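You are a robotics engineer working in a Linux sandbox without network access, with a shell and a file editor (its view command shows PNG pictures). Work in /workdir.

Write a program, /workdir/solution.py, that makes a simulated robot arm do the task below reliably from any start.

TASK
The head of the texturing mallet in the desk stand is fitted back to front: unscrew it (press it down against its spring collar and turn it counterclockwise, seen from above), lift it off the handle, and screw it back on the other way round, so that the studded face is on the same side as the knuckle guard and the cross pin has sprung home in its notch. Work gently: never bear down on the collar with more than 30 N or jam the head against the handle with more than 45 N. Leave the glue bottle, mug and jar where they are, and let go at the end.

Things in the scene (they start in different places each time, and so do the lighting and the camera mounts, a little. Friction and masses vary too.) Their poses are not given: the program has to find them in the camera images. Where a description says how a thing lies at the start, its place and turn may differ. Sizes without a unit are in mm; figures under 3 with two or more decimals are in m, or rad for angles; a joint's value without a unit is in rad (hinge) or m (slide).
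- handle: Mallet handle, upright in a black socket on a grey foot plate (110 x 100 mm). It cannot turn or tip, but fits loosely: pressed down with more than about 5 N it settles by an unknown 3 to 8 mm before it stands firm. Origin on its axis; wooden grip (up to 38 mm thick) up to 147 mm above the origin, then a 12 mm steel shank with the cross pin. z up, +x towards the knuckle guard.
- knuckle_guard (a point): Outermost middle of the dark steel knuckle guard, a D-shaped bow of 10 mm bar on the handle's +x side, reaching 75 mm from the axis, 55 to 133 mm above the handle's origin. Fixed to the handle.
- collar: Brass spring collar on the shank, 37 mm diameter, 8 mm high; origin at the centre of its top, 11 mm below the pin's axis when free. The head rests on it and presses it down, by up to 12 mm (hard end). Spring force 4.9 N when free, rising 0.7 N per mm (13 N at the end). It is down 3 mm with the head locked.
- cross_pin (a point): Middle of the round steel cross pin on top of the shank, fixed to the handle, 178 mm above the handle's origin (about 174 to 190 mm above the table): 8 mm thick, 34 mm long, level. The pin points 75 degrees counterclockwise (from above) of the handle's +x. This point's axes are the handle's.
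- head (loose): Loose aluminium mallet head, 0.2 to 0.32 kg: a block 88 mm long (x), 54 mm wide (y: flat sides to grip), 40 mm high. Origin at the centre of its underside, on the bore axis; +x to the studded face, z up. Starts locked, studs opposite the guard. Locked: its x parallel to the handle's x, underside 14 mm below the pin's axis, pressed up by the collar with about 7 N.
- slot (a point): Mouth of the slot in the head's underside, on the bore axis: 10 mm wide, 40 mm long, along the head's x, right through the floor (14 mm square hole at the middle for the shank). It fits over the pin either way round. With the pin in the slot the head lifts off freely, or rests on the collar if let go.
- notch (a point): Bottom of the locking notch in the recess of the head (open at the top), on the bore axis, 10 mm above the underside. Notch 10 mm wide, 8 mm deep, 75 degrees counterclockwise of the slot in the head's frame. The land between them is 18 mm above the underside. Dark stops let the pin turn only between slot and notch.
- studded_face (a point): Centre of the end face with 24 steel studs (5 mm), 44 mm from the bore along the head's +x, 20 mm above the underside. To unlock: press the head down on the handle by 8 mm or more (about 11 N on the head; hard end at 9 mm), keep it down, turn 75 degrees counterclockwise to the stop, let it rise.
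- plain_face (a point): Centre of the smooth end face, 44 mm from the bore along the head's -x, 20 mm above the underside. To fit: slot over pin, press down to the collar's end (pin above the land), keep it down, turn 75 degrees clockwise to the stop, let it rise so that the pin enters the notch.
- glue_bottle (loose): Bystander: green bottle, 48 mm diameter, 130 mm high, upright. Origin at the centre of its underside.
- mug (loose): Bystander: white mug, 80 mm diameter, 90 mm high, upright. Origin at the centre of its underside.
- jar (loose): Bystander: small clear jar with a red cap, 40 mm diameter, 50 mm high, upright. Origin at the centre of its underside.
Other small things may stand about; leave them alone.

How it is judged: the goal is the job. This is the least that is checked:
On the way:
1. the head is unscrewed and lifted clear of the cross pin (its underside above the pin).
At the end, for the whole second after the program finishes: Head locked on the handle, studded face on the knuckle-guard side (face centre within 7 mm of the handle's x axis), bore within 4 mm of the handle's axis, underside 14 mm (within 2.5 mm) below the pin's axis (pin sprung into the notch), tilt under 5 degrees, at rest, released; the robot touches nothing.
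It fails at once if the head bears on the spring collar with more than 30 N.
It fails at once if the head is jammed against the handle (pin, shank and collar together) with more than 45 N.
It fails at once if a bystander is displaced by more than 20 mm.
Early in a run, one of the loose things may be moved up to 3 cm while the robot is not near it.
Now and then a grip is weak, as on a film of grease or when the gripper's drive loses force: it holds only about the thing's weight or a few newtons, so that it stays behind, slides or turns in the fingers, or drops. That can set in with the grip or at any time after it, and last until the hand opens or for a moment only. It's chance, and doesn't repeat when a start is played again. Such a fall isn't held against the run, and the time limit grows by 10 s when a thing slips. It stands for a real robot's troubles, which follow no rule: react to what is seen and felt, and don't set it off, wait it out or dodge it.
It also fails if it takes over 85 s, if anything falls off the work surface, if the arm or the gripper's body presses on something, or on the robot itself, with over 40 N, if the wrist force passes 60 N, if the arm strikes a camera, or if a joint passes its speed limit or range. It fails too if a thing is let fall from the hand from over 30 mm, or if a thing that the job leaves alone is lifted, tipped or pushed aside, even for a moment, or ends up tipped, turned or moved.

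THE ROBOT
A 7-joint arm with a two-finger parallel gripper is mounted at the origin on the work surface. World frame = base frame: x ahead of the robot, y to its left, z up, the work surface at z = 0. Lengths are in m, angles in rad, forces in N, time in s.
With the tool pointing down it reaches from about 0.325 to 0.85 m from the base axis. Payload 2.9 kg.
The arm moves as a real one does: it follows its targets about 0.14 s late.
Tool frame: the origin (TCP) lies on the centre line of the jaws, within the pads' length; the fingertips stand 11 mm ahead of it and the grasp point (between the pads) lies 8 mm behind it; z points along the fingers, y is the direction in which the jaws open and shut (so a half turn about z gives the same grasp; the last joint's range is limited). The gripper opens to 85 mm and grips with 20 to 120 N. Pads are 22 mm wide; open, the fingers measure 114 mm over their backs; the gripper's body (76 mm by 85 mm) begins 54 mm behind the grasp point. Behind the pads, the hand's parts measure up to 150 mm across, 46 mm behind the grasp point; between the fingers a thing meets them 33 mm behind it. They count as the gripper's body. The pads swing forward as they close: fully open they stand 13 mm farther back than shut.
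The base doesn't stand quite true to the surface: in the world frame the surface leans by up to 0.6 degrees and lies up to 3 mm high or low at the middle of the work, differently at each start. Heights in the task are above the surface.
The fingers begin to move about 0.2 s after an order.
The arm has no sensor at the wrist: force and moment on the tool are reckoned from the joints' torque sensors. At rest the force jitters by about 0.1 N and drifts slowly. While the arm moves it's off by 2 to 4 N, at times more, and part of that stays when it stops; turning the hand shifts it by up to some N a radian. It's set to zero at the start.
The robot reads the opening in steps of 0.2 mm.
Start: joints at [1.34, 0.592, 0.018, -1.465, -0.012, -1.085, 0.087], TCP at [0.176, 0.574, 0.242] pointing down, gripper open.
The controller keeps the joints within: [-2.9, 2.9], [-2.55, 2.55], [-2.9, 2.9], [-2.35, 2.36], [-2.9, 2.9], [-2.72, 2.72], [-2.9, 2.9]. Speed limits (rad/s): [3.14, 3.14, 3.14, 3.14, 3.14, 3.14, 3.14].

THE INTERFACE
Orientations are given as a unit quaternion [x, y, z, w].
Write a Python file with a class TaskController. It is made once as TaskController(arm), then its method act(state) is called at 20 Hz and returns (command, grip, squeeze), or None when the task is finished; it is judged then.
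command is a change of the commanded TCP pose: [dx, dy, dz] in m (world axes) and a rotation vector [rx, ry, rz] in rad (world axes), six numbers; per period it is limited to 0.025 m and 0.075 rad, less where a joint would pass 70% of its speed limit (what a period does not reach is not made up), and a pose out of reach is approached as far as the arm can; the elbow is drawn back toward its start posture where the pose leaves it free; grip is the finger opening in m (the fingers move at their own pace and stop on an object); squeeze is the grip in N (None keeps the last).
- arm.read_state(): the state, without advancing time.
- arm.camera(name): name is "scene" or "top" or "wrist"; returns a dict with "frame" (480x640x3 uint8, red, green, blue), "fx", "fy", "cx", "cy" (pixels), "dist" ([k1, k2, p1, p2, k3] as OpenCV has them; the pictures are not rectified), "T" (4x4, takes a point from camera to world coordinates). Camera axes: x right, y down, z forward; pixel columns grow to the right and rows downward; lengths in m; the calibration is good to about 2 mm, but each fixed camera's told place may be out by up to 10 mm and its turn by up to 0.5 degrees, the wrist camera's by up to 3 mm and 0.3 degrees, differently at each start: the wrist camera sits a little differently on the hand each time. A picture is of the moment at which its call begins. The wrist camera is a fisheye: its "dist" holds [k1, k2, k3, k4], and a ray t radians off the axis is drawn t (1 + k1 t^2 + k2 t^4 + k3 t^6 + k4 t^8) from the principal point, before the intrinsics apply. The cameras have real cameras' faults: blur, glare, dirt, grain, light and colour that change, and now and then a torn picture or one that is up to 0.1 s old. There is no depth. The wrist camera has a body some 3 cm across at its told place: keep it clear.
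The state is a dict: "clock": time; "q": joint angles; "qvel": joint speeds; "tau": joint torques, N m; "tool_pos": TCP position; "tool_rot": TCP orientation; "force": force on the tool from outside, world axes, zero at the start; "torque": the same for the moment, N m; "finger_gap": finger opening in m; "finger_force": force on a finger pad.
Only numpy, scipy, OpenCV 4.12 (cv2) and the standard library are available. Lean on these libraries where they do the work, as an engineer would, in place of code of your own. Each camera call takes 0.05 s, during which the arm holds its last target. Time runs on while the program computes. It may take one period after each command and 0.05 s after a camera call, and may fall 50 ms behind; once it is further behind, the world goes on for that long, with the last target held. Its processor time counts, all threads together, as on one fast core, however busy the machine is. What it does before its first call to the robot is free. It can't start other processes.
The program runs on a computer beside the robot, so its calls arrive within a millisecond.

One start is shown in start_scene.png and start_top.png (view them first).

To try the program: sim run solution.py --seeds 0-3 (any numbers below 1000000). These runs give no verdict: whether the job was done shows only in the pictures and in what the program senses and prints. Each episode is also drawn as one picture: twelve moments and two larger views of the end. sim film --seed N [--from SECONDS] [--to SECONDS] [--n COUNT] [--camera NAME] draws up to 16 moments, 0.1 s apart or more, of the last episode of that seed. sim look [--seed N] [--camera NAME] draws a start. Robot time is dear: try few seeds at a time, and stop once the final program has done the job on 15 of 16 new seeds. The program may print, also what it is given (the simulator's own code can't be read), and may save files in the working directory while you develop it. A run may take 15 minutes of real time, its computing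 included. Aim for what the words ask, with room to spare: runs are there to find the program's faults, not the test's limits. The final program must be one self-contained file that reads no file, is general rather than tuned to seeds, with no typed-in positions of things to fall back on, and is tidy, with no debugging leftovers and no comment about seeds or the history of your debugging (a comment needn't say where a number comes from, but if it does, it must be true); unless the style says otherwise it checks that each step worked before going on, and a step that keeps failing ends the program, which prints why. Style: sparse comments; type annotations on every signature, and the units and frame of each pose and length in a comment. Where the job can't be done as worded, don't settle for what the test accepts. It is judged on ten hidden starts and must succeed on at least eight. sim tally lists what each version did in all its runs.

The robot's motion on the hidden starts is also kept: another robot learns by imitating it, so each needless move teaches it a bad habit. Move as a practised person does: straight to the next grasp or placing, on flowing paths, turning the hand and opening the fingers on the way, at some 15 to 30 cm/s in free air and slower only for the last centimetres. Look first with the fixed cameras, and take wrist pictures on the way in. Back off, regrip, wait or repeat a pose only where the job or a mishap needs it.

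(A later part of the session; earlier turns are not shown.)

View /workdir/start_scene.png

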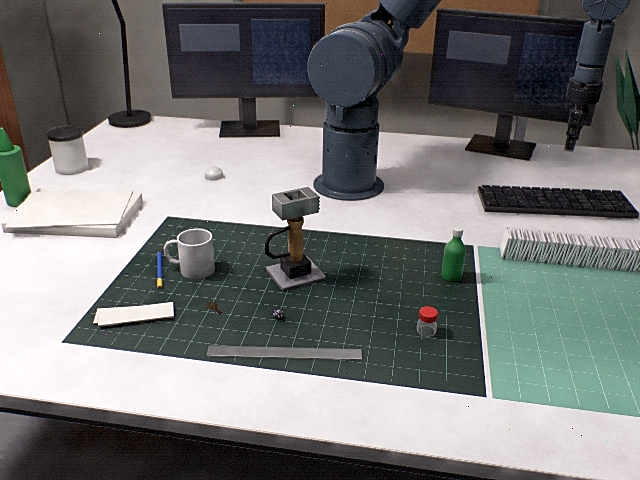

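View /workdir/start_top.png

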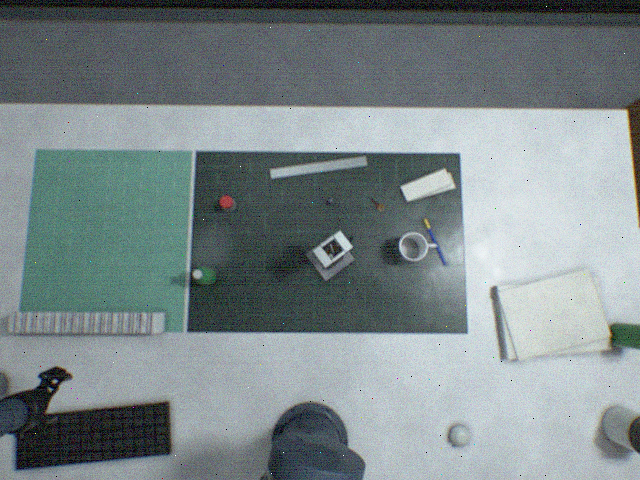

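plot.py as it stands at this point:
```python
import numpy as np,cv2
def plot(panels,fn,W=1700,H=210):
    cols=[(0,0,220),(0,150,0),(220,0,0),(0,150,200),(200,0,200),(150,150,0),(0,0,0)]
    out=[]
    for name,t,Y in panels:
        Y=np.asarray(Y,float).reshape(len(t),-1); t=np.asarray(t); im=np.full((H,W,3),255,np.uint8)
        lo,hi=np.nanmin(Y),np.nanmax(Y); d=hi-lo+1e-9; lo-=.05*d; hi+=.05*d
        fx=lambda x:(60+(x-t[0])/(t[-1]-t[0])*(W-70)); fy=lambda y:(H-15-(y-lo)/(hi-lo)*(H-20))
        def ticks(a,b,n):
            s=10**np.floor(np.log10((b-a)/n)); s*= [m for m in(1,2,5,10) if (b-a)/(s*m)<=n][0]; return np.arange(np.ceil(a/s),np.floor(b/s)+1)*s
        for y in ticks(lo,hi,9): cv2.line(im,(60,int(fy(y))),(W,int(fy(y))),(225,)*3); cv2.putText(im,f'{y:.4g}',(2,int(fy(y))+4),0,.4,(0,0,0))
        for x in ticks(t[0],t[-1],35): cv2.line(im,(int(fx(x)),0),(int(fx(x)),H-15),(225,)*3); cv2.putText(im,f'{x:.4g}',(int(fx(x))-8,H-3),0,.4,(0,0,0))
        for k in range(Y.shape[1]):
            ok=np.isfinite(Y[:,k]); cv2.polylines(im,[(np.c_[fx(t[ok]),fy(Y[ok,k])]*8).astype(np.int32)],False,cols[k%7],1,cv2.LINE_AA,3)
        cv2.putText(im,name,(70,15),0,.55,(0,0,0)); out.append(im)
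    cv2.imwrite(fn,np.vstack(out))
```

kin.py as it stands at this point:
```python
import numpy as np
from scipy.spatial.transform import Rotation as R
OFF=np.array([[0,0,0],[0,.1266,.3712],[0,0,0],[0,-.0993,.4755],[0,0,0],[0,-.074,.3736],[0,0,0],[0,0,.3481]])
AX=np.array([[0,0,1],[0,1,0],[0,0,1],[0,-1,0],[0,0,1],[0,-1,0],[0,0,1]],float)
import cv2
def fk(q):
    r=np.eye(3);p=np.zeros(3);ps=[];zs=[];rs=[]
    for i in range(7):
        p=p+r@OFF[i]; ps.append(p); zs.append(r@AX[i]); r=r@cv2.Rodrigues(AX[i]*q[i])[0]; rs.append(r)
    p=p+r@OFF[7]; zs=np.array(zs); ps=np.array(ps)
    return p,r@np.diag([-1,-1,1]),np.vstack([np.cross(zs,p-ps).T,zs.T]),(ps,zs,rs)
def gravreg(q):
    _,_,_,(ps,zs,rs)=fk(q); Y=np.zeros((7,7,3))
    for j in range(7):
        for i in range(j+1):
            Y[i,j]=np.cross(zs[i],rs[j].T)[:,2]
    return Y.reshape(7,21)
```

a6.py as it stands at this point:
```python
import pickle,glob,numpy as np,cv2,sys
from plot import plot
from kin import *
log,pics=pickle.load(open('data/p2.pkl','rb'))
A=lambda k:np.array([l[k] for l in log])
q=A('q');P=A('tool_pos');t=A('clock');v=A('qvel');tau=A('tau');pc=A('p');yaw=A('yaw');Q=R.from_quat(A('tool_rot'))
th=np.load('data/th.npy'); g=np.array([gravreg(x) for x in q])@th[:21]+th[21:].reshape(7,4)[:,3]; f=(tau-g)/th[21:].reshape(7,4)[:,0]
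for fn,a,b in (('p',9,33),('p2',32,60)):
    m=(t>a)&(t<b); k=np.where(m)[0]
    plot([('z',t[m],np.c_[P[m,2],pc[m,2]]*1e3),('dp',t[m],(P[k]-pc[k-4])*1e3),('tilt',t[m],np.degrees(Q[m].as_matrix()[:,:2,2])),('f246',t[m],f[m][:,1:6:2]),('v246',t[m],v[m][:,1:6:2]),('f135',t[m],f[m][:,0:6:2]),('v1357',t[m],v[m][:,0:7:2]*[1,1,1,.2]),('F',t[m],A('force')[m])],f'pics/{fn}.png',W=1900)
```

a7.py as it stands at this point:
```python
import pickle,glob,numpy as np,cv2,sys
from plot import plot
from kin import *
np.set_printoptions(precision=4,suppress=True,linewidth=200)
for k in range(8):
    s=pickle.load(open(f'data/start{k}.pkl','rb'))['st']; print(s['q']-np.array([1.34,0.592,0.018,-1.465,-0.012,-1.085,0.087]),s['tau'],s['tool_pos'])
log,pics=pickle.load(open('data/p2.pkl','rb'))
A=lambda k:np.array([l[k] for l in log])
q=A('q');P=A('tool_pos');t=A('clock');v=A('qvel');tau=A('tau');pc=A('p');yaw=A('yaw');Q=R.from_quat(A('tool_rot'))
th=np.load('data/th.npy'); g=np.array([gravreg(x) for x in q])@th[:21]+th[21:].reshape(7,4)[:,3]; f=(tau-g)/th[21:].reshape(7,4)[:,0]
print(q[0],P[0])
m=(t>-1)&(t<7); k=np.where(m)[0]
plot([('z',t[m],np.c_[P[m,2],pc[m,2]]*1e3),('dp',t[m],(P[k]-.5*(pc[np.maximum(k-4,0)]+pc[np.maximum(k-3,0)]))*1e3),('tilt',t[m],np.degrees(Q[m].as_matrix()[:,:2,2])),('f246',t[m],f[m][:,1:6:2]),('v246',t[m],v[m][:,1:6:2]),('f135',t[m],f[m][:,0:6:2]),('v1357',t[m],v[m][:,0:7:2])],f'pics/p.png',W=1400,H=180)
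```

```bash
cd /workdir; cat > solution.py <<'E'
"""Refit a bayonet-locked mallet head the other way round.

Lengths are in m, angles in rad, forces in N and times in s, unless a comment says otherwise.
A pose is [x, y, z, yaw] in the world frame: of the TCP with the tool pointing down, or of the
centre of the head's top face. The hand frame has its origin at the TCP, x along the tool's x, z up.
"""
from typing import Any, Callable, Generator, Optional

import cv2
import numpy as np
from scipy.optimize import brentq, least_squares, minimize
from scipy.spatial.transform import Rotation

Array = np.ndarray
Camera = dict[str, Any]
State = dict[str, Any]
Steps = Generator[None, None, None]

DT = 0.05

START_JOINTS = np.array([1.34, 0.592, 0.018, -1.465, -0.012, -1.085, 0.087])
JOINT_AXES = np.array([[0, 0, 1], [0, 1, 0], [0, 0, 1], [0, -1, 0], [0, 0, 1], [0, -1, 0], [0, 0, 1]], float)
LINKS = np.array([[0, 0.1266, 0.3712], [0, 0, 0], [0, -0.0993, 0.4755], [0, 0, 0],  # m, each in its link's frame
                  [0, -0.074, 0.3736], [0, 0, 0], [0, 0, 0.3481]])
SERVO_GAIN = np.array([6000, 8100, 4500, 3200, 1300, 1080, 150.0])  # N m / rad
SLACK = np.array([22.3, 43, 14.9, 16.2, 5.6, 6.9, 0.3]) / SERVO_GAIN  # rad of servo error that overcomes friction
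ROLL_LIMIT = 2.9  # rad, last joint
YAW_REACH = np.radians(186)  # the hand's largest yaw, counted from its bearing from the base

WORKSPACE = np.array([0.58, 0.0])  # m, world: middle of the area in reach ahead of the arm
HEAD_TOP = 0.21  # m above the surface, give or take 0.01
GRIP_DEPTH = 0.024  # m, the TCP below the head's top
HOVER = 0.06  # m, the TCP above the head's top on the way in and out
OPEN, SHUT, HEAD_WIDTH = 0.085, 0.04, 0.054  # m, finger gaps
SQUEEZE = 40.0

# Heights of the head above where it stands with the collar at its hard end, m.
LOCKED, ON_COLLAR, PIN_IN_SLOT, ON_PIN, CLEAR = 0.009, 0.012, 0.023, 0.027, 0.036
SETTLE_MIN, SETTLE_MAX = 0.003, 0.008  # m, sinking of the handle in its socket
BAYONET = np.radians(75)
HARD_END_FORCE, OVERLOAD = 14.5, 32.0
BLOCKED_TORQUE = 0.5  # N m
CREEP = 0.0045  # m/s
MAX_MISHAPS = 6


class Mishap(Exception):
    """Calls for letting go and gripping afresh."""


class Failure(Exception):
    """Ends the program."""


def rot_z(yaw: float) -> Array:
    return Rotation.from_rotvec([0.0, 0.0, yaw]).as_matrix()


def nearest_turn(angle: float, reference: float, period: float = np.pi) -> float:
    return reference + (angle - reference + period / 2) % period - period / 2


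def ease(progress: float, ramp: float = 0.5) -> float:
    """Share of a path covered, with the speed ramped over its first and last `ramp`."""
    u = float(np.clip(progress, 0, 1))
    if u > 0.5:
        return 1 - ease(1 - u, ramp)
    return (u * u / (2 * ramp) if u < ramp else u - ramp / 2) / (1 - ramp)


def project(cam: Camera, points: Array) -> Array:
    """Pixels of points (m, in the frame that cam["T"] leads to)."""
    p = (points - cam["T"][:3, 3]) @ cam["T"][:3, :3]
    if len(cam["dist"]) == 4:
        radius = np.hypot(p[..., 0], p[..., 1]) + 1e-12
        t = np.arctan2(radius, p[..., 2])
        scale = t * np.polyval([*cam["dist"][::-1], 1.0], t * t) / radius
    else:
        scale = 1 / p[..., 2]
    return p[..., :2] * scale[..., None] * [cam["fx"], cam["fy"]] + [cam["cx"], cam["cy"]]


def brightness(cam: Camera) -> Array:
    gray = cv2.cvtColor(cam["frame"], cv2.COLOR_RGB2GRAY).astype(np.float32)
    return cv2.GaussianBlur(60 * np.log(gray + 20), (0, 0), 0.6)


def edge_pieces(edges: list[tuple[Array, Array, int]]) -> Array:
    """Cut edges (start and end in mm, number of pieces) into pieces of seven points in m."""
    pieces = []
    for start, end, count in edges:
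        ends = np.linspace(start, end, count + 1) * 1e-3
        pieces += [np.linspace(a, b, 7) for a, b in zip(ends, ends[1:])]
    return np.array(pieces)


# Outline and recess of the head's top face, mm from its centre; the face lies to the right of each edge.
HEAD_EDGES = edge_pieces([
    (s * np.array([*a, 0]), s * np.array([*b, 0]), count) for s in (1, -1) for a, b, count in (
        ((23, 26), (42, 26), 2), ((-18, 27.2), (18, 27.2), 4), ((-42, 26), (-23, 26), 2),
        ((44, 23), (44, -23), 4), ((17, 20.15), (-17, 20.15), 4), ((20.45, -17), (20.45, 17), 4))])
# In the hand, the gripper hides the head's far end.
HELD_EDGES = HEAD_EDGES[HEAD_EDGES[..., 0].mean(1) > -0.022]
# Outline of the open pads as the wrist camera sees them, mm, hand frame.
PAD_EDGES = edge_pieces([
    (np.multiply(a, [1, s, 1]), np.multiply(b, [1, s, 1]), count) for s in (1, -1) for a, b, count in (
        ((11, 45, 6.4), (11, 49, 6.4), 2), ((7, 42.5, 3.9), (-8, 42.5, 3.9), 3),
        ((-10.7, 42.8, 10), (-10.7, 42.8, 30), 3))])


def find_edges(pixels: Array, images: list[Array], reach: float, signed: bool) -> tuple[Array, Array, Array]:
    """Place, normal and weight of the strongest edge within `reach` pixels of each piece."""
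    along = pixels[:, -1] - pixels[:, 0]
    normal = np.c_[-along[:, 1], along[:, 0]] / np.linalg.norm(along, axis=1)[:, None]
    steps = np.arange(-reach - 0.5, reach + 0.6, 0.25)
    grid = (pixels[:, :, None] + normal[:, None, None] * steps[:, None]).astype(np.float32)
    profiles = np.array([cv2.remap(image, grid.reshape(-1, len(steps), 2), None, cv2.INTER_CUBIC)
                         .reshape(grid.shape[:3]).mean(1) for image in images])
    slope = profiles[..., 4:] - profiles[..., :-4]
    slope = (slope if signed else abs(slope)).mean(0)
    peak = np.clip(slope.argmax(1), 1, slope.shape[1] - 2)
    a, b, c = (slope[np.arange(len(peak)), peak + k] for k in (-1, 0, 1))
    shift = steps[peak + 2] + 0.25 * np.clip(0.5 * (a - c) / np.minimum(a - 2 * b + c, -1e-6), -1, 1)
    weight = np.clip(b / 10, 0, 1) * (b >= np.maximum(a, c))
    return pixels.mean(1) + normal * shift[:, None], normal, weight


def fit_edges(model: Callable[[Array], Array], images: list[Array], guess: Array, spread: Array,
              reaches: tuple[float, ...], signed: bool) -> tuple[Array, float]:
    """Parameters that lay the model's pieces (pixels) on the images' edges, and the share that fit."""
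    def misfit(x: Array) -> Array:
        return ((model(x).mean(1) - found) * normal).sum(1)

    def residuals(x: Array) -> Array:
        return np.r_[weight * misfit(x), 0.3 * (x - guess) / spread]

    best = guess
    for reach in reaches:
        found, normal, weight = find_edges(model(best), images, reach, signed)
        best = least_squares(residuals, best, loss="cauchy", f_scale=0.2 * reach, x_scale=spread, max_nfev=8).x
    return best, float(np.mean(weight * (abs(misfit(best)) < 1.0)))


def gradients(image: Array) -> Array:
    return np.dstack([cv2.Sobel(image, -1, 1, 0), cv2.Sobel(image, -1, 0, 1)]) / 4


def square_grid(half: float, cell: float) -> Array:
    ticks = np.arange(-round(half / cell), round(half / cell) + 1) * cell
    return np.dstack([*np.meshgrid(ticks, ticks), np.zeros((len(ticks),) * 2)])


def search_head(cam: Camera, image: Array, poses: list[Array], half: float, cell: float) -> tuple[Array, float]:
    """Best match for the head's top face within `half` m sideways of any of the poses, and its score."""
    patch = abs(square_grid(0.048, cell)[..., :2])
    block, recess = (np.clip((np.array(size) - patch) / cell + 0.5, 0, 1).prod(2)
                     for size in ((0.044, 0.0265), (0.0205, 0.0205)))
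    template = gradients((block - recess).astype(np.float32))
    template /= abs(template).sum()
    grid, margin = square_grid(half + 0.048, cell), len(patch) // 2
    scores, matches = [], []
    for pose in poses:
        points = grid @ rot_z(pose[3]).T + pose[:3]
        slopes = gradients(cv2.remap(image, project(cam, points).astype(np.float32), None, cv2.INTER_LINEAR))
        slopes /= np.linalg.norm(slopes, axis=2, keepdims=True) + 8
        _, score, _, (column, row) = cv2.minMaxLoc(cv2.matchTemplate(slopes, template, cv2.TM_CCORR))
        scores.append(score)
        matches.append(np.r_[points[row + margin, column + margin], pose[3]])
    return matches[int(np.argmax(scores))], max(scores)


def fit_head(cam: Camera, image: Array, edges: Array, guess: Array) -> tuple[Array, float]:
    def model(pose: Array) -> Array:
        return project(cam, edges @ rot_z(pose[3]).T + pose[:3])

    return fit_edges(model, [image], guess, np.array([0.01, 0.01, 0.01, 0.1]), (4, 2.5, 2), True)


def fuse_sightings(sightings: list[tuple[Array, Array, float]]) -> Array:
    """Triangulate (head pose, camera position, motion smear in m) triples, all in the world frame."""
    poses, eyes, smear = (np.array(column) for column in zip(*sightings))
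    rays = poses[:, :3] - eyes
    ranges = np.linalg.norm(rays, axis=1)
    rays /= ranges[:, None]

    def cost(point_mm: Array) -> float:
        error = point_mm * 1e-3 - poses[:, :3]
        across = np.linalg.norm(np.cross(error, rays), axis=1) / (0.002 * ranges + smear)
        along = (error * rays).sum(1) / (0.02 * ranges)
        return float(np.log1p((across ** 2 + along ** 2) / 4).sum())

    latest = np.median(poses[-5:], axis=0)
    return np.r_[minimize(cost, latest[:3] * 1e3).x * 1e-3, latest[3]]


def hand_frame(state: State) -> Array:
    """4x4 from the hand frame to the world frame."""
    frame = np.eye(4)
    frame[:3, :3] = Rotation.from_quat(state["tool_rot"]).as_matrix() * [1, -1, -1]
    frame[:3, 3] = state["tool_pos"]
    return frame


def kinematics(q: Array) -> tuple[Array, Array, Array]:
    """Position (m), rotation and Jacobian of the hand frame in the world frame."""
    position, rotation, origins, axes = np.zeros(3), np.eye(3), [], []
    for angle, axis, link in zip(q, JOINT_AXES, LINKS):
        origins.append(position)
        axes.append(rotation @ axis)
        rotation = rotation @ cv2.Rodrigues(axis * angle)[0]
        position = position + rotation @ link
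    jacobian = np.c_[np.cross(axes, position - np.array(origins)), axes].T
    return position, rotation * [-1, 1, -1], jacobian


class Tracker:
    """Makes the TCP follow a pose despite joint friction.

    A reversing joint stands still until its target has crossed twice its SLACK, which throws the TCP
    off by more than the bayonet's play. So the target of such a joint is stepped across.
    """

    def __init__(self, state: State, goal: Array) -> None:
        self.state, self.goal = state, goal.copy()
        self.load = np.zeros(7)  # rad, friction torque over servo gain
        self.sent: list[tuple[float, Array]] = []  # time and joint step (rad) of the latest commands

    def joint_targets(self, state: State) -> Array:
        speed, now = state["qvel"], state["clock"]
        mean_speed = (state["q"] - self.state["q"]) / max(now - self.state["clock"], DT)
        sliding = np.clip(np.minimum(abs(mean_speed), abs(speed)) / 0.006 - 0.3, 0, 1) * (mean_speed * speed > 0)
        self.load = np.clip(self.load + (state["tau"] - self.state["tau"]) / SERVO_GAIN, -1.3 * SLACK, 1.3 * SLACK)
        self.load += sliding * (SLACK * np.sign(speed) - self.load)
        under_way = sum(step * np.interp(now - when, [0, 0.05, 0.1, 0.15, 0.3], [1, 0.78, 0.33, 0.18, 0])
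                        for when, step in self.sent)
        return state["q"] + self.load + under_way + 0.08 * speed

    def command(self, state: State, goal: Array) -> Array:
        targets = self.joint_targets(state)
        rest = np.clip(state["q"], targets - SLACK, targets + SLACK)
        position, rotation, jacobian = kinematics(rest)
        inverse, null = np.linalg.pinv(jacobian), np.linalg.svd(jacobian)[2][-1]
        error = np.r_[self.goal[:3] - position, Rotation.from_matrix(rot_z(self.goal[3]) @ rotation.T).as_rotvec()]
        advance = np.insert(goal - self.goal, 3, [0, 0])
        wanted = inverse @ (advance + 0.5 * error)
        # The arm's own controller swings the elbow: towards its start posture, or to spare the last joint.
        drift = 0.5 * DT * null[1:6] @ (START_JOINTS - rest)[1:6] * np.clip((2.75 - abs(rest[6])) / 0.15, 0, 1)
        roll = rest[6] + wanted[6]
        if abs(roll) > ROLL_LIMIT:
            drift = np.clip((np.sign(roll) * ROLL_LIMIT - roll) / null[6], -0.1, 0.1)

        def joint_step(swing: float) -> Array:
            move = wanted + swing * null
            return move + (1.05 * SLACK * np.sign(move) - (targets - rest)) * np.minimum(abs(move) / 0.002, 0.6)

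        def excess_swing(swing: float) -> float:
            return float(null @ joint_step(swing) - drift)

        command = jacobian @ joint_step(brentq(excess_swing, -0.3, 0.3, xtol=1e-6))
        command /= max(1, np.linalg.norm(command[:3]) / 0.024, np.linalg.norm(command[3:]) / 0.074)
        self.sent = self.sent[-6:] + [(state["clock"], inverse @ command + drift * null)]
        self.state, self.goal = state, goal.copy()
        return command


class LoadSensor:
    """Force (world axes) and vertical torque, less the error that comes with turning the hand."""

    def __init__(self) -> None:
        self.headings: list[complex] = []
        self.readings: list[Array] = []
        self.sideways, self.twisting, self.zero = 0j, np.zeros(2), np.zeros(4)

    def read(self, state: State, yaw: float, free: bool) -> Array:
        heading, reading = np.exp(1j * yaw), np.r_[state["force"], state["torque"][2]]
        if free:
            self.headings.append(heading)
            self.readings.append(reading)
        return reading - self.bias(heading) - self.zero

    def bias(self, heading: complex) -> Array:
        force = self.sideways * heading
        return np.array([force.real, force.imag, 0, self.twisting @ [heading.real, heading.imag]])

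    def tare(self) -> None:
        turn, change = (values - values.mean(0) for values in (np.array(self.headings), np.array(self.readings)))
        self.sideways = np.vdot(turn, change[:, 0] + 1j * change[:, 1]) / (np.vdot(turn, turn) + 0.5)
        basis = np.c_[turn.real, turn.imag]
        self.twisting = np.linalg.solve(basis.T @ basis + 0.2 * np.eye(2), basis.T @ change[:, 3])
        self.zero = np.mean([r - self.bias(h) for h, r in zip(self.headings[-12:], self.readings[-12:])], axis=0)


class TaskController:
    def __init__(self, arm: Any) -> None:
        self.arm = arm
        self.state = arm.read_state()
        frame = hand_frame(self.state)
        self.pose = np.r_[frame[:3, 3], np.arctan2(frame[1, 0], frame[0, 0])]  # TCP as measured
        self.goal = self.pose.copy()  # TCP as wanted
        self.speed = np.zeros(4)  # of the goal, m/s and rad/s
        self.dt = DT
        self.tracker, self.sensor = Tracker(self.state, self.goal), LoadSensor()
        self.force, self.torque = np.zeros(3), 0.0
        self.grip, self.holding = OPEN, False
        self.mount_error = np.zeros(3)  # m, hand frame: the wrist camera's true place less its told one
        self.last_picture = -np.inf
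        self.head = np.zeros(4)  # pose when last seen at rest; the yaw counts whole turns
        self.home_yaw = 0.0  # the head's yaw at the start
        self.side = 0.0  # the hand's yaw less the head's, a multiple of pi
        self.hang = GRIP_DEPTH  # m, the held head's top above the TCP
        self.hard_end = 0.0  # m, world z of the head's top at the collar's hard end; an upper bound until felt
        self.flipped = False
        self.steps = self.run()

    def act(self, state: State) -> Optional[tuple[Array, float, float]]:
        self.sense(state)
        try:
            next(self.steps)
        except StopIteration:
            return None
        except Failure as failure:
            print(f"Stopped: {failure}.")
            return None
        return self.tracker.command(self.arm.read_state(), self.goal), self.grip, SQUEEZE

    def sense(self, state: State) -> None:
        self.dt = float(np.clip(state["clock"] - self.state["clock"], DT, 2 * DT))
        self.state = state
        frame = hand_frame(state)
        self.pose = np.r_[frame[:3, 3], nearest_turn(np.arctan2(frame[1, 0], frame[0, 0]), self.goal[3], 2 * np.pi)]
        load = self.sensor.read(state, self.pose[3], not self.holding)
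        self.force, self.torque = load[:3], load[3]

    def run(self) -> Steps:
        yield from self.approach()
        mishaps = 0
        while True:
            try:
                yield from self.grasp()
                if not self.flipped:
                    yield from self.unlock()
                    if self.goal[3] + np.pi <= self.bearing() + YAW_REACH:
                        yield from self.flip()
                if self.flipped:
                    yield from self.lock()
                else:
                    yield from self.rise_to(ON_COLLAR)
                trouble = None
            except Mishap as mishap:
                trouble = str(mishap)
                yield from self.unload()
            yield from self.release()
            if self.flipped and self.is_locked():
                yield from self.withdraw()
                print("The head is locked, the other way round.")
                return
            if trouble or self.flipped or not self.is_in_slot():
                mishaps += 1
                trouble = trouble or "the head did not spring up"
                print(f"At {self.state['clock']:.1f} s {trouble}.")
                if mishaps > MAX_MISHAPS:
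                    yield from self.withdraw()
                    raise Failure(f"{mishaps} mishaps, the last one: {trouble}")
            yield from self.reposition()

    # Seeing

    def wrist_picture(self) -> tuple[Camera, Array, Array]:
        """The wrist camera placed in the hand frame, its image, and the hand frame at that moment."""
        state = self.arm.read_state()
        cam, frame = dict(self.arm.camera("wrist")), hand_frame(state)
        cam["T"] = np.linalg.inv(frame) @ cam["T"]
        cam["T"][:3, 3] += self.mount_error
        self.last_picture = state["clock"]
        return cam, brightness(cam), frame

    def picture_due(self, interval: float) -> bool:
        return self.state["clock"] - self.last_picture > interval - DT / 2

    def survey(self) -> Array:
        poses = [np.r_[WORKSPACE, HEAD_TOP, yaw] for yaw in np.radians(np.arange(0, 180, 10))]
        for needed in (0.52, 0.5, 0.47, 0.44, 0.4):
            cam = self.arm.camera("top")
            head, score = search_head(cam, brightness(cam), poses, 0.28, 0.004)
            if score > needed:
                return head
        raise Failure("the top camera does not show the head")

    def calibrate(self, cam: Camera, images: list[Array]) -> None:
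        def model(shift: Array) -> Array:
            return project(cam, PAD_EDGES - shift)

        shift, quality = fit_edges(model, images, np.zeros(3), np.full(3, 0.003), (6, 3, 2), False)
        if quality > 0.5:
            self.mount_error = shift

    def sight(self, sightings: list[tuple[Array, Array, float]]) -> None:
        speed = np.linalg.norm(kinematics(self.state["q"])[2][:3] @ self.state["qvel"])
        cam, image, frame = self.wrist_picture()
        cam["T"] = frame @ cam["T"]
        guesses = [self.head + [0, 0, 0, turn] for turn in (-0.1, 0, 0.1)]
        guess, score = search_head(cam, image, guesses, 0.036, 0.0015)
        pose, quality = fit_head(cam, image, HEAD_EDGES, guess)
        if score > 0.4 and quality > 0.4:
            sightings.append((pose, cam["T"][:3, 3], 0.005 * speed))
            self.head = fuse_sightings(sightings)

    def look(self, turns: tuple[float, ...] = (0.0,)) -> Optional[Array]:
        """Pose in the hand frame of the head between the fingers, if one picture shows it."""
        cam, image, _ = self.wrist_picture()
        guesses = [np.array([0, 0, z, turn]) for z in np.arange(-0.009, 0.043, 0.003) for turn in turns]
        guess, score = search_head(cam, image, guesses, 0.003, 0.0015)
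        pose, quality = fit_head(cam, image, HELD_EDGES, guess)
        return pose if score > 0.33 and quality > 0.4 else None

    def has_slipped(self) -> bool:
        """Takes a second and third picture before saying so, and then updates `hang`."""
        heights = []
        for _ in range(3):
            pose = self.look()
            if pose is not None:
                if abs(pose[2] - self.hang) < 0.003:
                    return False
                heights.append(pose[2])
            if len(heights) == 2:
                break
        if heights:
            self.hang = heights[-1]
        return True

    def is_in_slot(self) -> bool:
        return self.head[3] - self.home_yaw > BAYONET - 0.15 and self.head[2] - self.hard_end > ON_COLLAR - 0.005

    def is_locked(self) -> bool:
        return abs(self.head[3] - self.home_yaw - np.pi) < 0.09 and self.head[2] - self.hard_end > LOCKED - 0.004

    # Moving

    def bearing(self) -> float:
        return float(np.arctan2(self.head[1], self.head[0]))

    def grip_yaw(self) -> float:
        """The hand's yaw that leaves room for a counterclockwise half turn."""
        return nearest_turn(self.head[3], self.bearing() + YAW_REACH - 1.5 * np.pi)

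    def height(self) -> float:
        """Of the held head's goal above the hard end, m."""
        return self.goal[2] + self.hang - self.hard_end

    def drive(self, axis: int, target: float, top_speed: float, end_speed: float = 0.0) -> bool:
        """Move the goal's z (axis 2) or yaw (axis 3) on by one step; tells whether it has arrived."""
        acceleration = 0.2 if axis == 2 else 2.5
        left = target - self.goal[axis]
        wanted = np.sign(left) * min(top_speed, np.sqrt(end_speed ** 2 + 1.4 * acceleration * abs(left)))
        self.speed[axis] += np.clip(wanted - self.speed[axis], -acceleration * self.dt, acceleration * self.dt)
        step = self.speed[axis] * self.dt
        if step * left >= left * left:
            self.goal[axis], self.speed[axis] = target, np.sign(left) * end_speed
            return True
        self.goal[axis] += step
        return False

    def drive_head(self, height: float, top_speed: float, end_speed: float = 0.0) -> bool:
        return self.drive(2, self.hard_end + height - self.hang, top_speed, end_speed)

    def halt(self) -> None:
        self.goal[2:], self.speed[:] = self.pose[2:], 0

    def comply(self, most_down: float = OVERLOAD) -> Steps:
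        """One period with the head in hand, giving way to side forces and to pressing harder than `most_down`."""
        sideways = np.linalg.norm(self.force[:2])
        if sideways > 4:
            self.goal[:2] += self.force[:2] / sideways * min(0.00025 * (sideways - 4), 0.005) * DT
        self.goal[2] += np.clip(0.0006 * (self.force[2] - most_down), 0, 0.01) * DT
        yield
        if self.state["finger_gap"] < HEAD_WIDTH - 0.008:
            self.grip = OPEN
            yield from self.withdraw()
            raise Failure("the head is no longer between the fingers")

    def watch(self) -> None:
        if np.linalg.norm(self.force) > OVERLOAD:
            raise Mishap("the head jammed")

    def approach(self) -> Steps:
        self.head = self.survey()
        self.head[3] = self.grip_yaw()
        start, aim = self.goal.copy(), self.head.copy()
        duration = max(np.linalg.norm((aim - start)[:2]) / 0.22, abs(aim[3] - start[3]) / 0.95, 1.5)
        began, descent, calibrated = self.arm.read_state()["clock"] - DT, 0.0, False
        images: list[Array] = []
        sightings: list[tuple[Array, Array, float]] = []
        while descent < 1:
            away = np.linalg.norm((self.head - self.pose)[:2])
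            if not calibrated and self.picture_due(0.4):
                cam, image, _ = self.wrist_picture()
                images.append(image)
                if len(images) == 5:
                    self.calibrate(cam, images)
                    calibrated = True
            elif calibrated and away < 0.17 and descent < 0.6 and self.picture_due(0.2):
                self.sight(sightings)
            elapsed = self.arm.read_state()["clock"] - began
            if elapsed > duration - 0.5 and len(sightings) >= 3:
                descent += self.dt / 1.4
            elif elapsed > duration + 3:
                raise Failure("the wrist camera does not show the head")
            aim += 0.35 * (self.head - aim)
            self.goal = start + (aim - start) * ease(elapsed / duration, 0.27)
            self.goal[2] = (start[2] + (aim[2] + HOVER - start[2]) * ease(elapsed / (0.7 * duration))
                            - (HOVER + GRIP_DEPTH) * ease(descent, 0.4))
            yield
        self.home_yaw = self.head[3]
        self.hard_end = self.head[2] - LOCKED - SETTLE_MIN

    def reposition(self) -> Steps:
        """Bring the open hand to its next grip, over the top of the head if it has to turn round."""
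        yaw = self.head[3] + self.side if self.flipped else self.grip_yaw()
        self.side = yaw - self.head[3]
        over = abs(yaw - self.goal[3]) > np.pi / 2
        start_yaw, arrived = self.goal[3], False
        while not arrived:
            over = over and abs(yaw - self.goal[3]) > 0.12
            waiting = over and self.goal[2] < self.head[2] - 0.002
            turned = self.drive(3, start_yaw if waiting else yaw, 1.35)
            arrived = self.drive(2, self.head[2] + (0.014 if over else -GRIP_DEPTH), 0.12) and turned and not over
            yield

    def grasp(self) -> Steps:
        self.grip = SHUT
        for _ in range(4):
            yield
        self.sensor.tare()
        self.holding = True
        deadline = self.state["clock"] + 1.5
        while self.state["finger_gap"] > HEAD_WIDTH + 0.002:
            if self.state["clock"] > deadline:
                raise Mishap("the fingers did not close on the head's sides")
            yield from self.comply()
        self.hang = self.head[2] - self.pose[2]
        pose = self.look()
        if pose is not None and abs(pose[2] - self.hang) < 0.004:
            self.hang = pose[2]
        yield from self.comply()

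    def press(self) -> Steps:
        while self.force[2] < HARD_END_FORCE:
            self.watch()
            if self.force[2] < 3.5 and self.height() < 0.007 and self.picture_due(0.3) and self.has_slipped():
                raise Mishap("the fingers slid down the head")
            if self.height() > 0.0026:
                self.drive_head(0.0025, 0.018, CREEP)
            elif self.drive_head(SETTLE_MIN - SETTLE_MAX - 0.005, CREEP):
                raise Mishap("the collar's hard end was not felt")
            yield from self.comply()
        self.halt()
        if self.height() > 0.004:
            raise Mishap("the head stuck above the collar's hard end")
        pose = self.look()
        if pose is not None:
            self.hang = pose[2]
        self.hard_end = self.pose[2] + self.hang
        self.goal[2] += 0.0004

    def twist(self, turned: float) -> Steps:
        """Turn the pressed head until it is `turned` rad counterclockwise of its start."""
        start, target = self.goal[3], self.home_yaw + turned + self.side
        torque, unpressed = self.torque, 0.0
        while abs(self.pose[3] - target) > 0.02:
            self.watch()
            if abs(self.torque - torque) > BLOCKED_TORQUE:
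                raise Mishap("the head would not turn")
            if self.state["finger_gap"] > HEAD_WIDTH + 0.003:
                raise Mishap("the head turned in the fingers")
            unpressed = unpressed + self.dt if self.force[2] < 5 else 0.0
            if unpressed > 0.35:
                raise Mishap("the head rose in the fingers")
            if self.force[2] < 7.5 and self.height() > 0:
                self.goal[2] -= 0.002 * DT
            self.drive(3, target, 0.0 if unpressed else 0.3 if abs(self.goal[3] - start) < 0.1 else 0.9)
            yield from self.comply(HARD_END_FORCE)
        self.goal[3], self.speed[3] = target, 0

    def unlock(self) -> Steps:
        if not self.is_in_slot():
            yield from self.press()
            yield from self.twist(BAYONET)

    def flip(self) -> Steps:
        """Lift the head off, turn it half round just above the pin, and put it back over the pin."""
        start, arrived = self.goal[3], False
        while not arrived:
            if self.force[2] < -12:
                raise Mishap("the head caught on the pin")
            arrived = self.drive_head(CLEAR, 0.02 if self.height() < 0.004 else 0.07)
            yield from self.comply()
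        yield from self.comply()
        if self.has_slipped():
            yield from self.seat()
            raise Mishap("the head stayed behind")
        torque, arrived = self.torque, False
        while not arrived:
            if abs(self.goal[3] - start) < 0.6 and abs(self.torque - torque) > BLOCKED_TORQUE:
                self.halt()
                while not self.drive(3, start, 0.5):
                    yield from self.comply(5)
                self.has_slipped()
                yield from self.seat()
                raise Mishap("the head dropped back over the pin")
            arrived = self.drive(3, start + np.pi, 1.35)
            yield from self.comply(5)
        self.flipped = True
        slipped = self.has_slipped()
        yield from self.seat()
        if slipped:
            raise Mishap("the head slipped in the air")

    def seat(self) -> Steps:
        """Lower the slot over the pin, trying to either side of it if the head lands on the pin."""
        centre, heading = self.goal[:2].copy(), rot_z(self.goal[3])[:2, :2]
        for shift in ((0, 0), (0.003, 0), (-0.003, 0), (0, 0.002), (0, -0.002), (0.006, 0), (-0.006, 0)):
            self.goal[:2] = centre + heading @ shift  # shift: m, hand frame
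            while self.force[2] < 6 and self.height() > ON_COLLAR + 0.0001:
                if self.height() > ON_PIN + 0.0021:
                    self.drive_head(ON_PIN + 0.002, 0.03, 0.008)
                elif self.height() > PIN_IN_SLOT:
                    self.drive_head(ON_COLLAR, 0.008)
                else:
                    self.drive_head(ON_COLLAR, 0.035, 0.015)
                yield from self.comply()
            if self.pose[2] + self.hang - self.hard_end < PIN_IN_SLOT - 0.002:
                return
            self.halt()
            while not self.drive_head(ON_PIN + 0.004, 0.03):
                yield from self.comply()
            for _ in range(3):
                yield from self.comply()
        raise Failure("the slot does not go over the pin")

    def lock(self) -> Steps:
        yield from self.press()
        yield from self.twist(np.pi)
        yield from self.rise_to(LOCKED)

    def rise_to(self, height: float) -> Steps:
        """Let the collar push the head up to `height` m above the hard end."""
        while not self.drive_head(height - 0.0005, 0.025):
            if self.force[2] < -3:
                raise Mishap("the head caught on the pin")
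            yield from self.comply()

    def unload(self) -> Steps:
        """Back off until the collar could not throw the head."""
        self.halt()
        top = self.goal[2] + ON_COLLAR
        while self.force[2] > 4 and not self.drive(2, top, 0.008):
            yield from self.comply()
        self.halt()

    def release(self) -> Steps:
        """Open the fingers and see where the head has come to rest."""
        self.grip = OPEN
        deadline = self.state["clock"] + 1.5
        while self.state["finger_gap"] < OPEN - 0.008:
            if self.state["clock"] > deadline:
                raise Failure("the fingers do not open")
            yield
        self.holding = False
        for turns in ((0.0,), (-0.07, 0.0, 0.07), tuple(np.arange(-0.42, 0.43, 0.07)), (-0.07, 0.0, 0.07)):
            pose = self.look(turns)
            if pose is not None:
                self.head[2:] = self.pose[2] + pose[2], self.pose[3] + pose[3] - self.side
                return
        yield from self.withdraw()
        raise Failure("the head is not on the handle after letting go")

    def withdraw(self) -> Steps:
        top = self.goal[2] + GRIP_DEPTH + HOVER / 2
        while not self.drive(2, top, 0.15) or self.pose[2] < top - 0.005:
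            yield
E
cat > devtail.py <<'E'


import pickle, time, sys
_Base = TaskController
_fit, _search = fit_head, search_head
NOTE = []
def search_head(*a):
    r = _search(*a); NOTE.append(('search', r[0], r[1])); return r
def fit_head(*a):
    r = _fit(*a); NOTE.append(('fit', r[0], r[1])); return r
class TaskController(_Base):
    def __init__(s, arm):
        s.log = []; s.pics = []; s.name = None; super().__init__(arm)
    def wrist_picture(s):
        r = super().wrist_picture(); s.pics.append(dict(r[0], hand=r[2], t=s.last_picture, tag=s.tag(), note=len(NOTE))); return r
    def tag(s):
        f = sys._getframe(); names = []
        while f: names.append(f.f_code.co_name); f = f.f_back
        return '/'.join(n for n in names[::-1] if n in ('approach','grasp','unlock','flip','lock','press','seat','release'))
    def act(s, st):
        t0 = time.process_time(); r = super().act(st)
        g = s.steps; names = []
        while g is not None and g.gi_frame is not None: names.append(g.gi_code.co_name); g = g.gi_yieldfrom
        if s.name is None: s.name = f'{s.head[0]:.3f}_{s.head[1]:.3f}'
        s.log.append(dict(st, p=s.goal[:3].copy(), yaw=s.goal[3], myaw=s.pose[3], tag='/'.join(n for n in names[1:] if n != 'comply'), F=s.force, Tz=s.torque, h=s.height(), hang=s.hang, cpu=time.process_time()-t0, cmd=None if r is None else r[0]))
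        if r is None:
            pickle.dump((s.log, s.pics, NOTE), open(f'/workdir/data/r_{s.name}.pkl', 'wb'))
            F = np.array([l['F'] for l in s.log if not l['tag'].startswith('approach')] or [np.zeros(3)])
            print(f"{s.name} home {np.degrees(s.home_yaw-s.bearing()):.0f} side {np.degrees(s.side):.0f} Fz {F[:,2].max():.1f}/{F[:,2].min():.1f} Fxy {np.linalg.norm(F[:,:2],axis=1).max():.1f} Tz {max(abs(l['Tz']) for l in s.log if not l['tag'].startswith('approach')):.2f} mount {np.round(s.mount_error*1e3,1)} top {NOTE[0][2]:.2f} minfit {min(n[2] for n in NOTE if n[0]=='fit'):.2f} end yaw {np.degrees(s.head[3]-s.home_yaw):.1f} h {(s.head[2]-s.hard_end)*1e3:.1f}")
        return r
E
cat > dev.sh <<'E'
cat solution.py ${2:-} devtail.py > dev.py; sim run dev.py --seeds $1 | grep -v "printed:\|drawn" | sed 's/peaks (forces.*limit): //'
E
cat > show.py <<'E'
import pickle,glob,numpy as np,cv2,sys,os
from plot import plot
from kin import *
np.set_printoptions(precision=1,suppress=True,linewidth=200)
fn=glob.glob(f'data/r_{sys.argv[1]}*')[0] if sys.argv[1]!='last' else max(glob.glob('data/r_*'),key=os.path.getmtime)
log,pics,note=pickle.load(open(fn,'rb'))
A=lambda k:np.array([l[k] for l in log])
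q=A('q');P=A('tool_pos');t=A('clock');v=A('qvel');tau=A('tau');pc=A('p');yaw=A('yaw')
th=np.load('data/th.npy'); g=np.array([gravreg(x) for x in q])@th[:21]+th[21:].reshape(7,4)[:,3]; f=(tau-g)/th[21:].reshape(7,4)[:,0]
tags=A('tag'); print(' '.join(f'{tags[i]}@{t[i]:.1f}' for i in range(len(t)) if i==0 or tags[i]!=tags[i-1]))
if len(sys.argv)>4:
  for p in pics:
    n=note[p['note']:p['note']+2]
    if p['t']>1.8 and len(n)==2: print(f"{p['t']:.2f}",p['tag'],round(n[0][2],2),n[1][1]*[1e3,1e3,1e3,57.3],round(n[1][2],2))
a,b=float(sys.argv[2]),float(sys.argv[3])
m=(t>a)&(t<b); pl=np.array([np.interp(t-.18,t,pc[:,i]) for i in range(3)]).T
plot([('z',t[m],np.c_[P[m,2],pc[m,2]]*1e3),('dp',t[m],np.clip((P-pl)[m]*1e3,-5,5)),('xy',t[m],np.clip((np.c_[P[m,:2],pc[m,:2]]-np.tile(np.median(P[m,:2],0),2))*1e3,-5,5)),('F',t[m],A('F')[m]),('Tz',t[m],A('Tz')[m]),('f1-6',t[m],f[m][:,:6]),('yaw, q3, q7',t[m],np.degrees(np.c_[yaw,q[:,2],q[:,6]][m])),('gap,ff',t[m],np.c_[A('finger_gap')[m]*1e3,A('finger_force')[m]])],f'pics/p.png',W=1900,H=200)
E
cat > t2.py <<'E'
import pickle,glob,numpy as np, solution as S, vis2
log,pics=pickle.load(open(glob.glob('data/e_*')[0],'rb'))
st=log[100]; p,r,_=S.kinematics(st['q']); print(abs(S.hand_frame(st)[:3,:3]-r).max(),p-st['tool_pos'])
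p=pics[14]; im=S.brightness(p); g,sc=S.search_head(p,im,[np.array([.557,-.04,.21,-1.67])],.03,.0015); print(S.fit_head(p,im,S.HEAD_EDGES,g),vis2.fit_head(p,im,g))
E
python3 t2.py && bash dev.sh 0 && python3 show.py last 0 60 v
```

View /workdir/pics/p.png

```text
1.2480561896247022e-05 [-4.98639110e-05  6.31777317e-05 -5.02746699e-05]
(array([ 0.55701424, -0.04011234,  0.2110067 , -1.65643296]), 0.6739423871040344) (array([ 0.55701425, -0.04011236,  0.21100671, -1.65643327]), 0.6739422082901001)
seed 0: ran (21.05 s)
  {'wrist_N': 20.49, 'joint_speed': 0.41}
    The head is locked, the other way round.
    0.564_-0.042 home -92 side 0 Fz 21.0/-4.5 Fxy 15.0 Tz 0.69 mount [ 2.3 -0.2 -0.7] top 0.66 minfit 0.47 end yaw 179.6 h 9.1
1 run
approach@0.0 grasp@4.3 unlock/press@4.9 unlock/twist@7.0 flip@9.2 flip/seat@13.1 lock/press@14.5 lock/twist@15.8 lock/rise_to@17.9 release@18.3 withdraw@18.7 @19.8
2.55 approach 0.6 [557.7 -41.9 208.7 -95.9] 0.58
2.75 approach 0.64 [557.7 -40.5 210.1 -95.2] 0.59
2.95 approach 0.66 [557.4 -41.6 211.  -95.4] 0.47
3.15 approach 0.65 [557.  -42.3 211.8 -96. ] 0.65
3.35 approach 0.62 [557.  -42.  210.6 -96.4] 0.67
3.55 approach 0.64 [556.9 -42.3 210.6 -96.3] 0.8
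3.75 approach 0.65 [556.9 -42.3 210.2 -95.7] 0.6
4.80 grasp 0.59 [ 0.3 -0.4 21.4  0.8] 0.84
7.05 unlock/press 0.57 [ 0.2 -0.3 21.1  0.6] 0.87
10.15 flip 0.58 [ 0.1 -0.  20.5  0.3] 0.82
13.05 flip 0.55 [ 0.8  0.1 21.4  0.8] 0.62
15.80 lock/press 0.54 [ 0.4 -0.2 20.9 -0. ] 0.58
18.70 release 0.64 [ 0.9 -1.2 20.4 -0.5] 0.7
```

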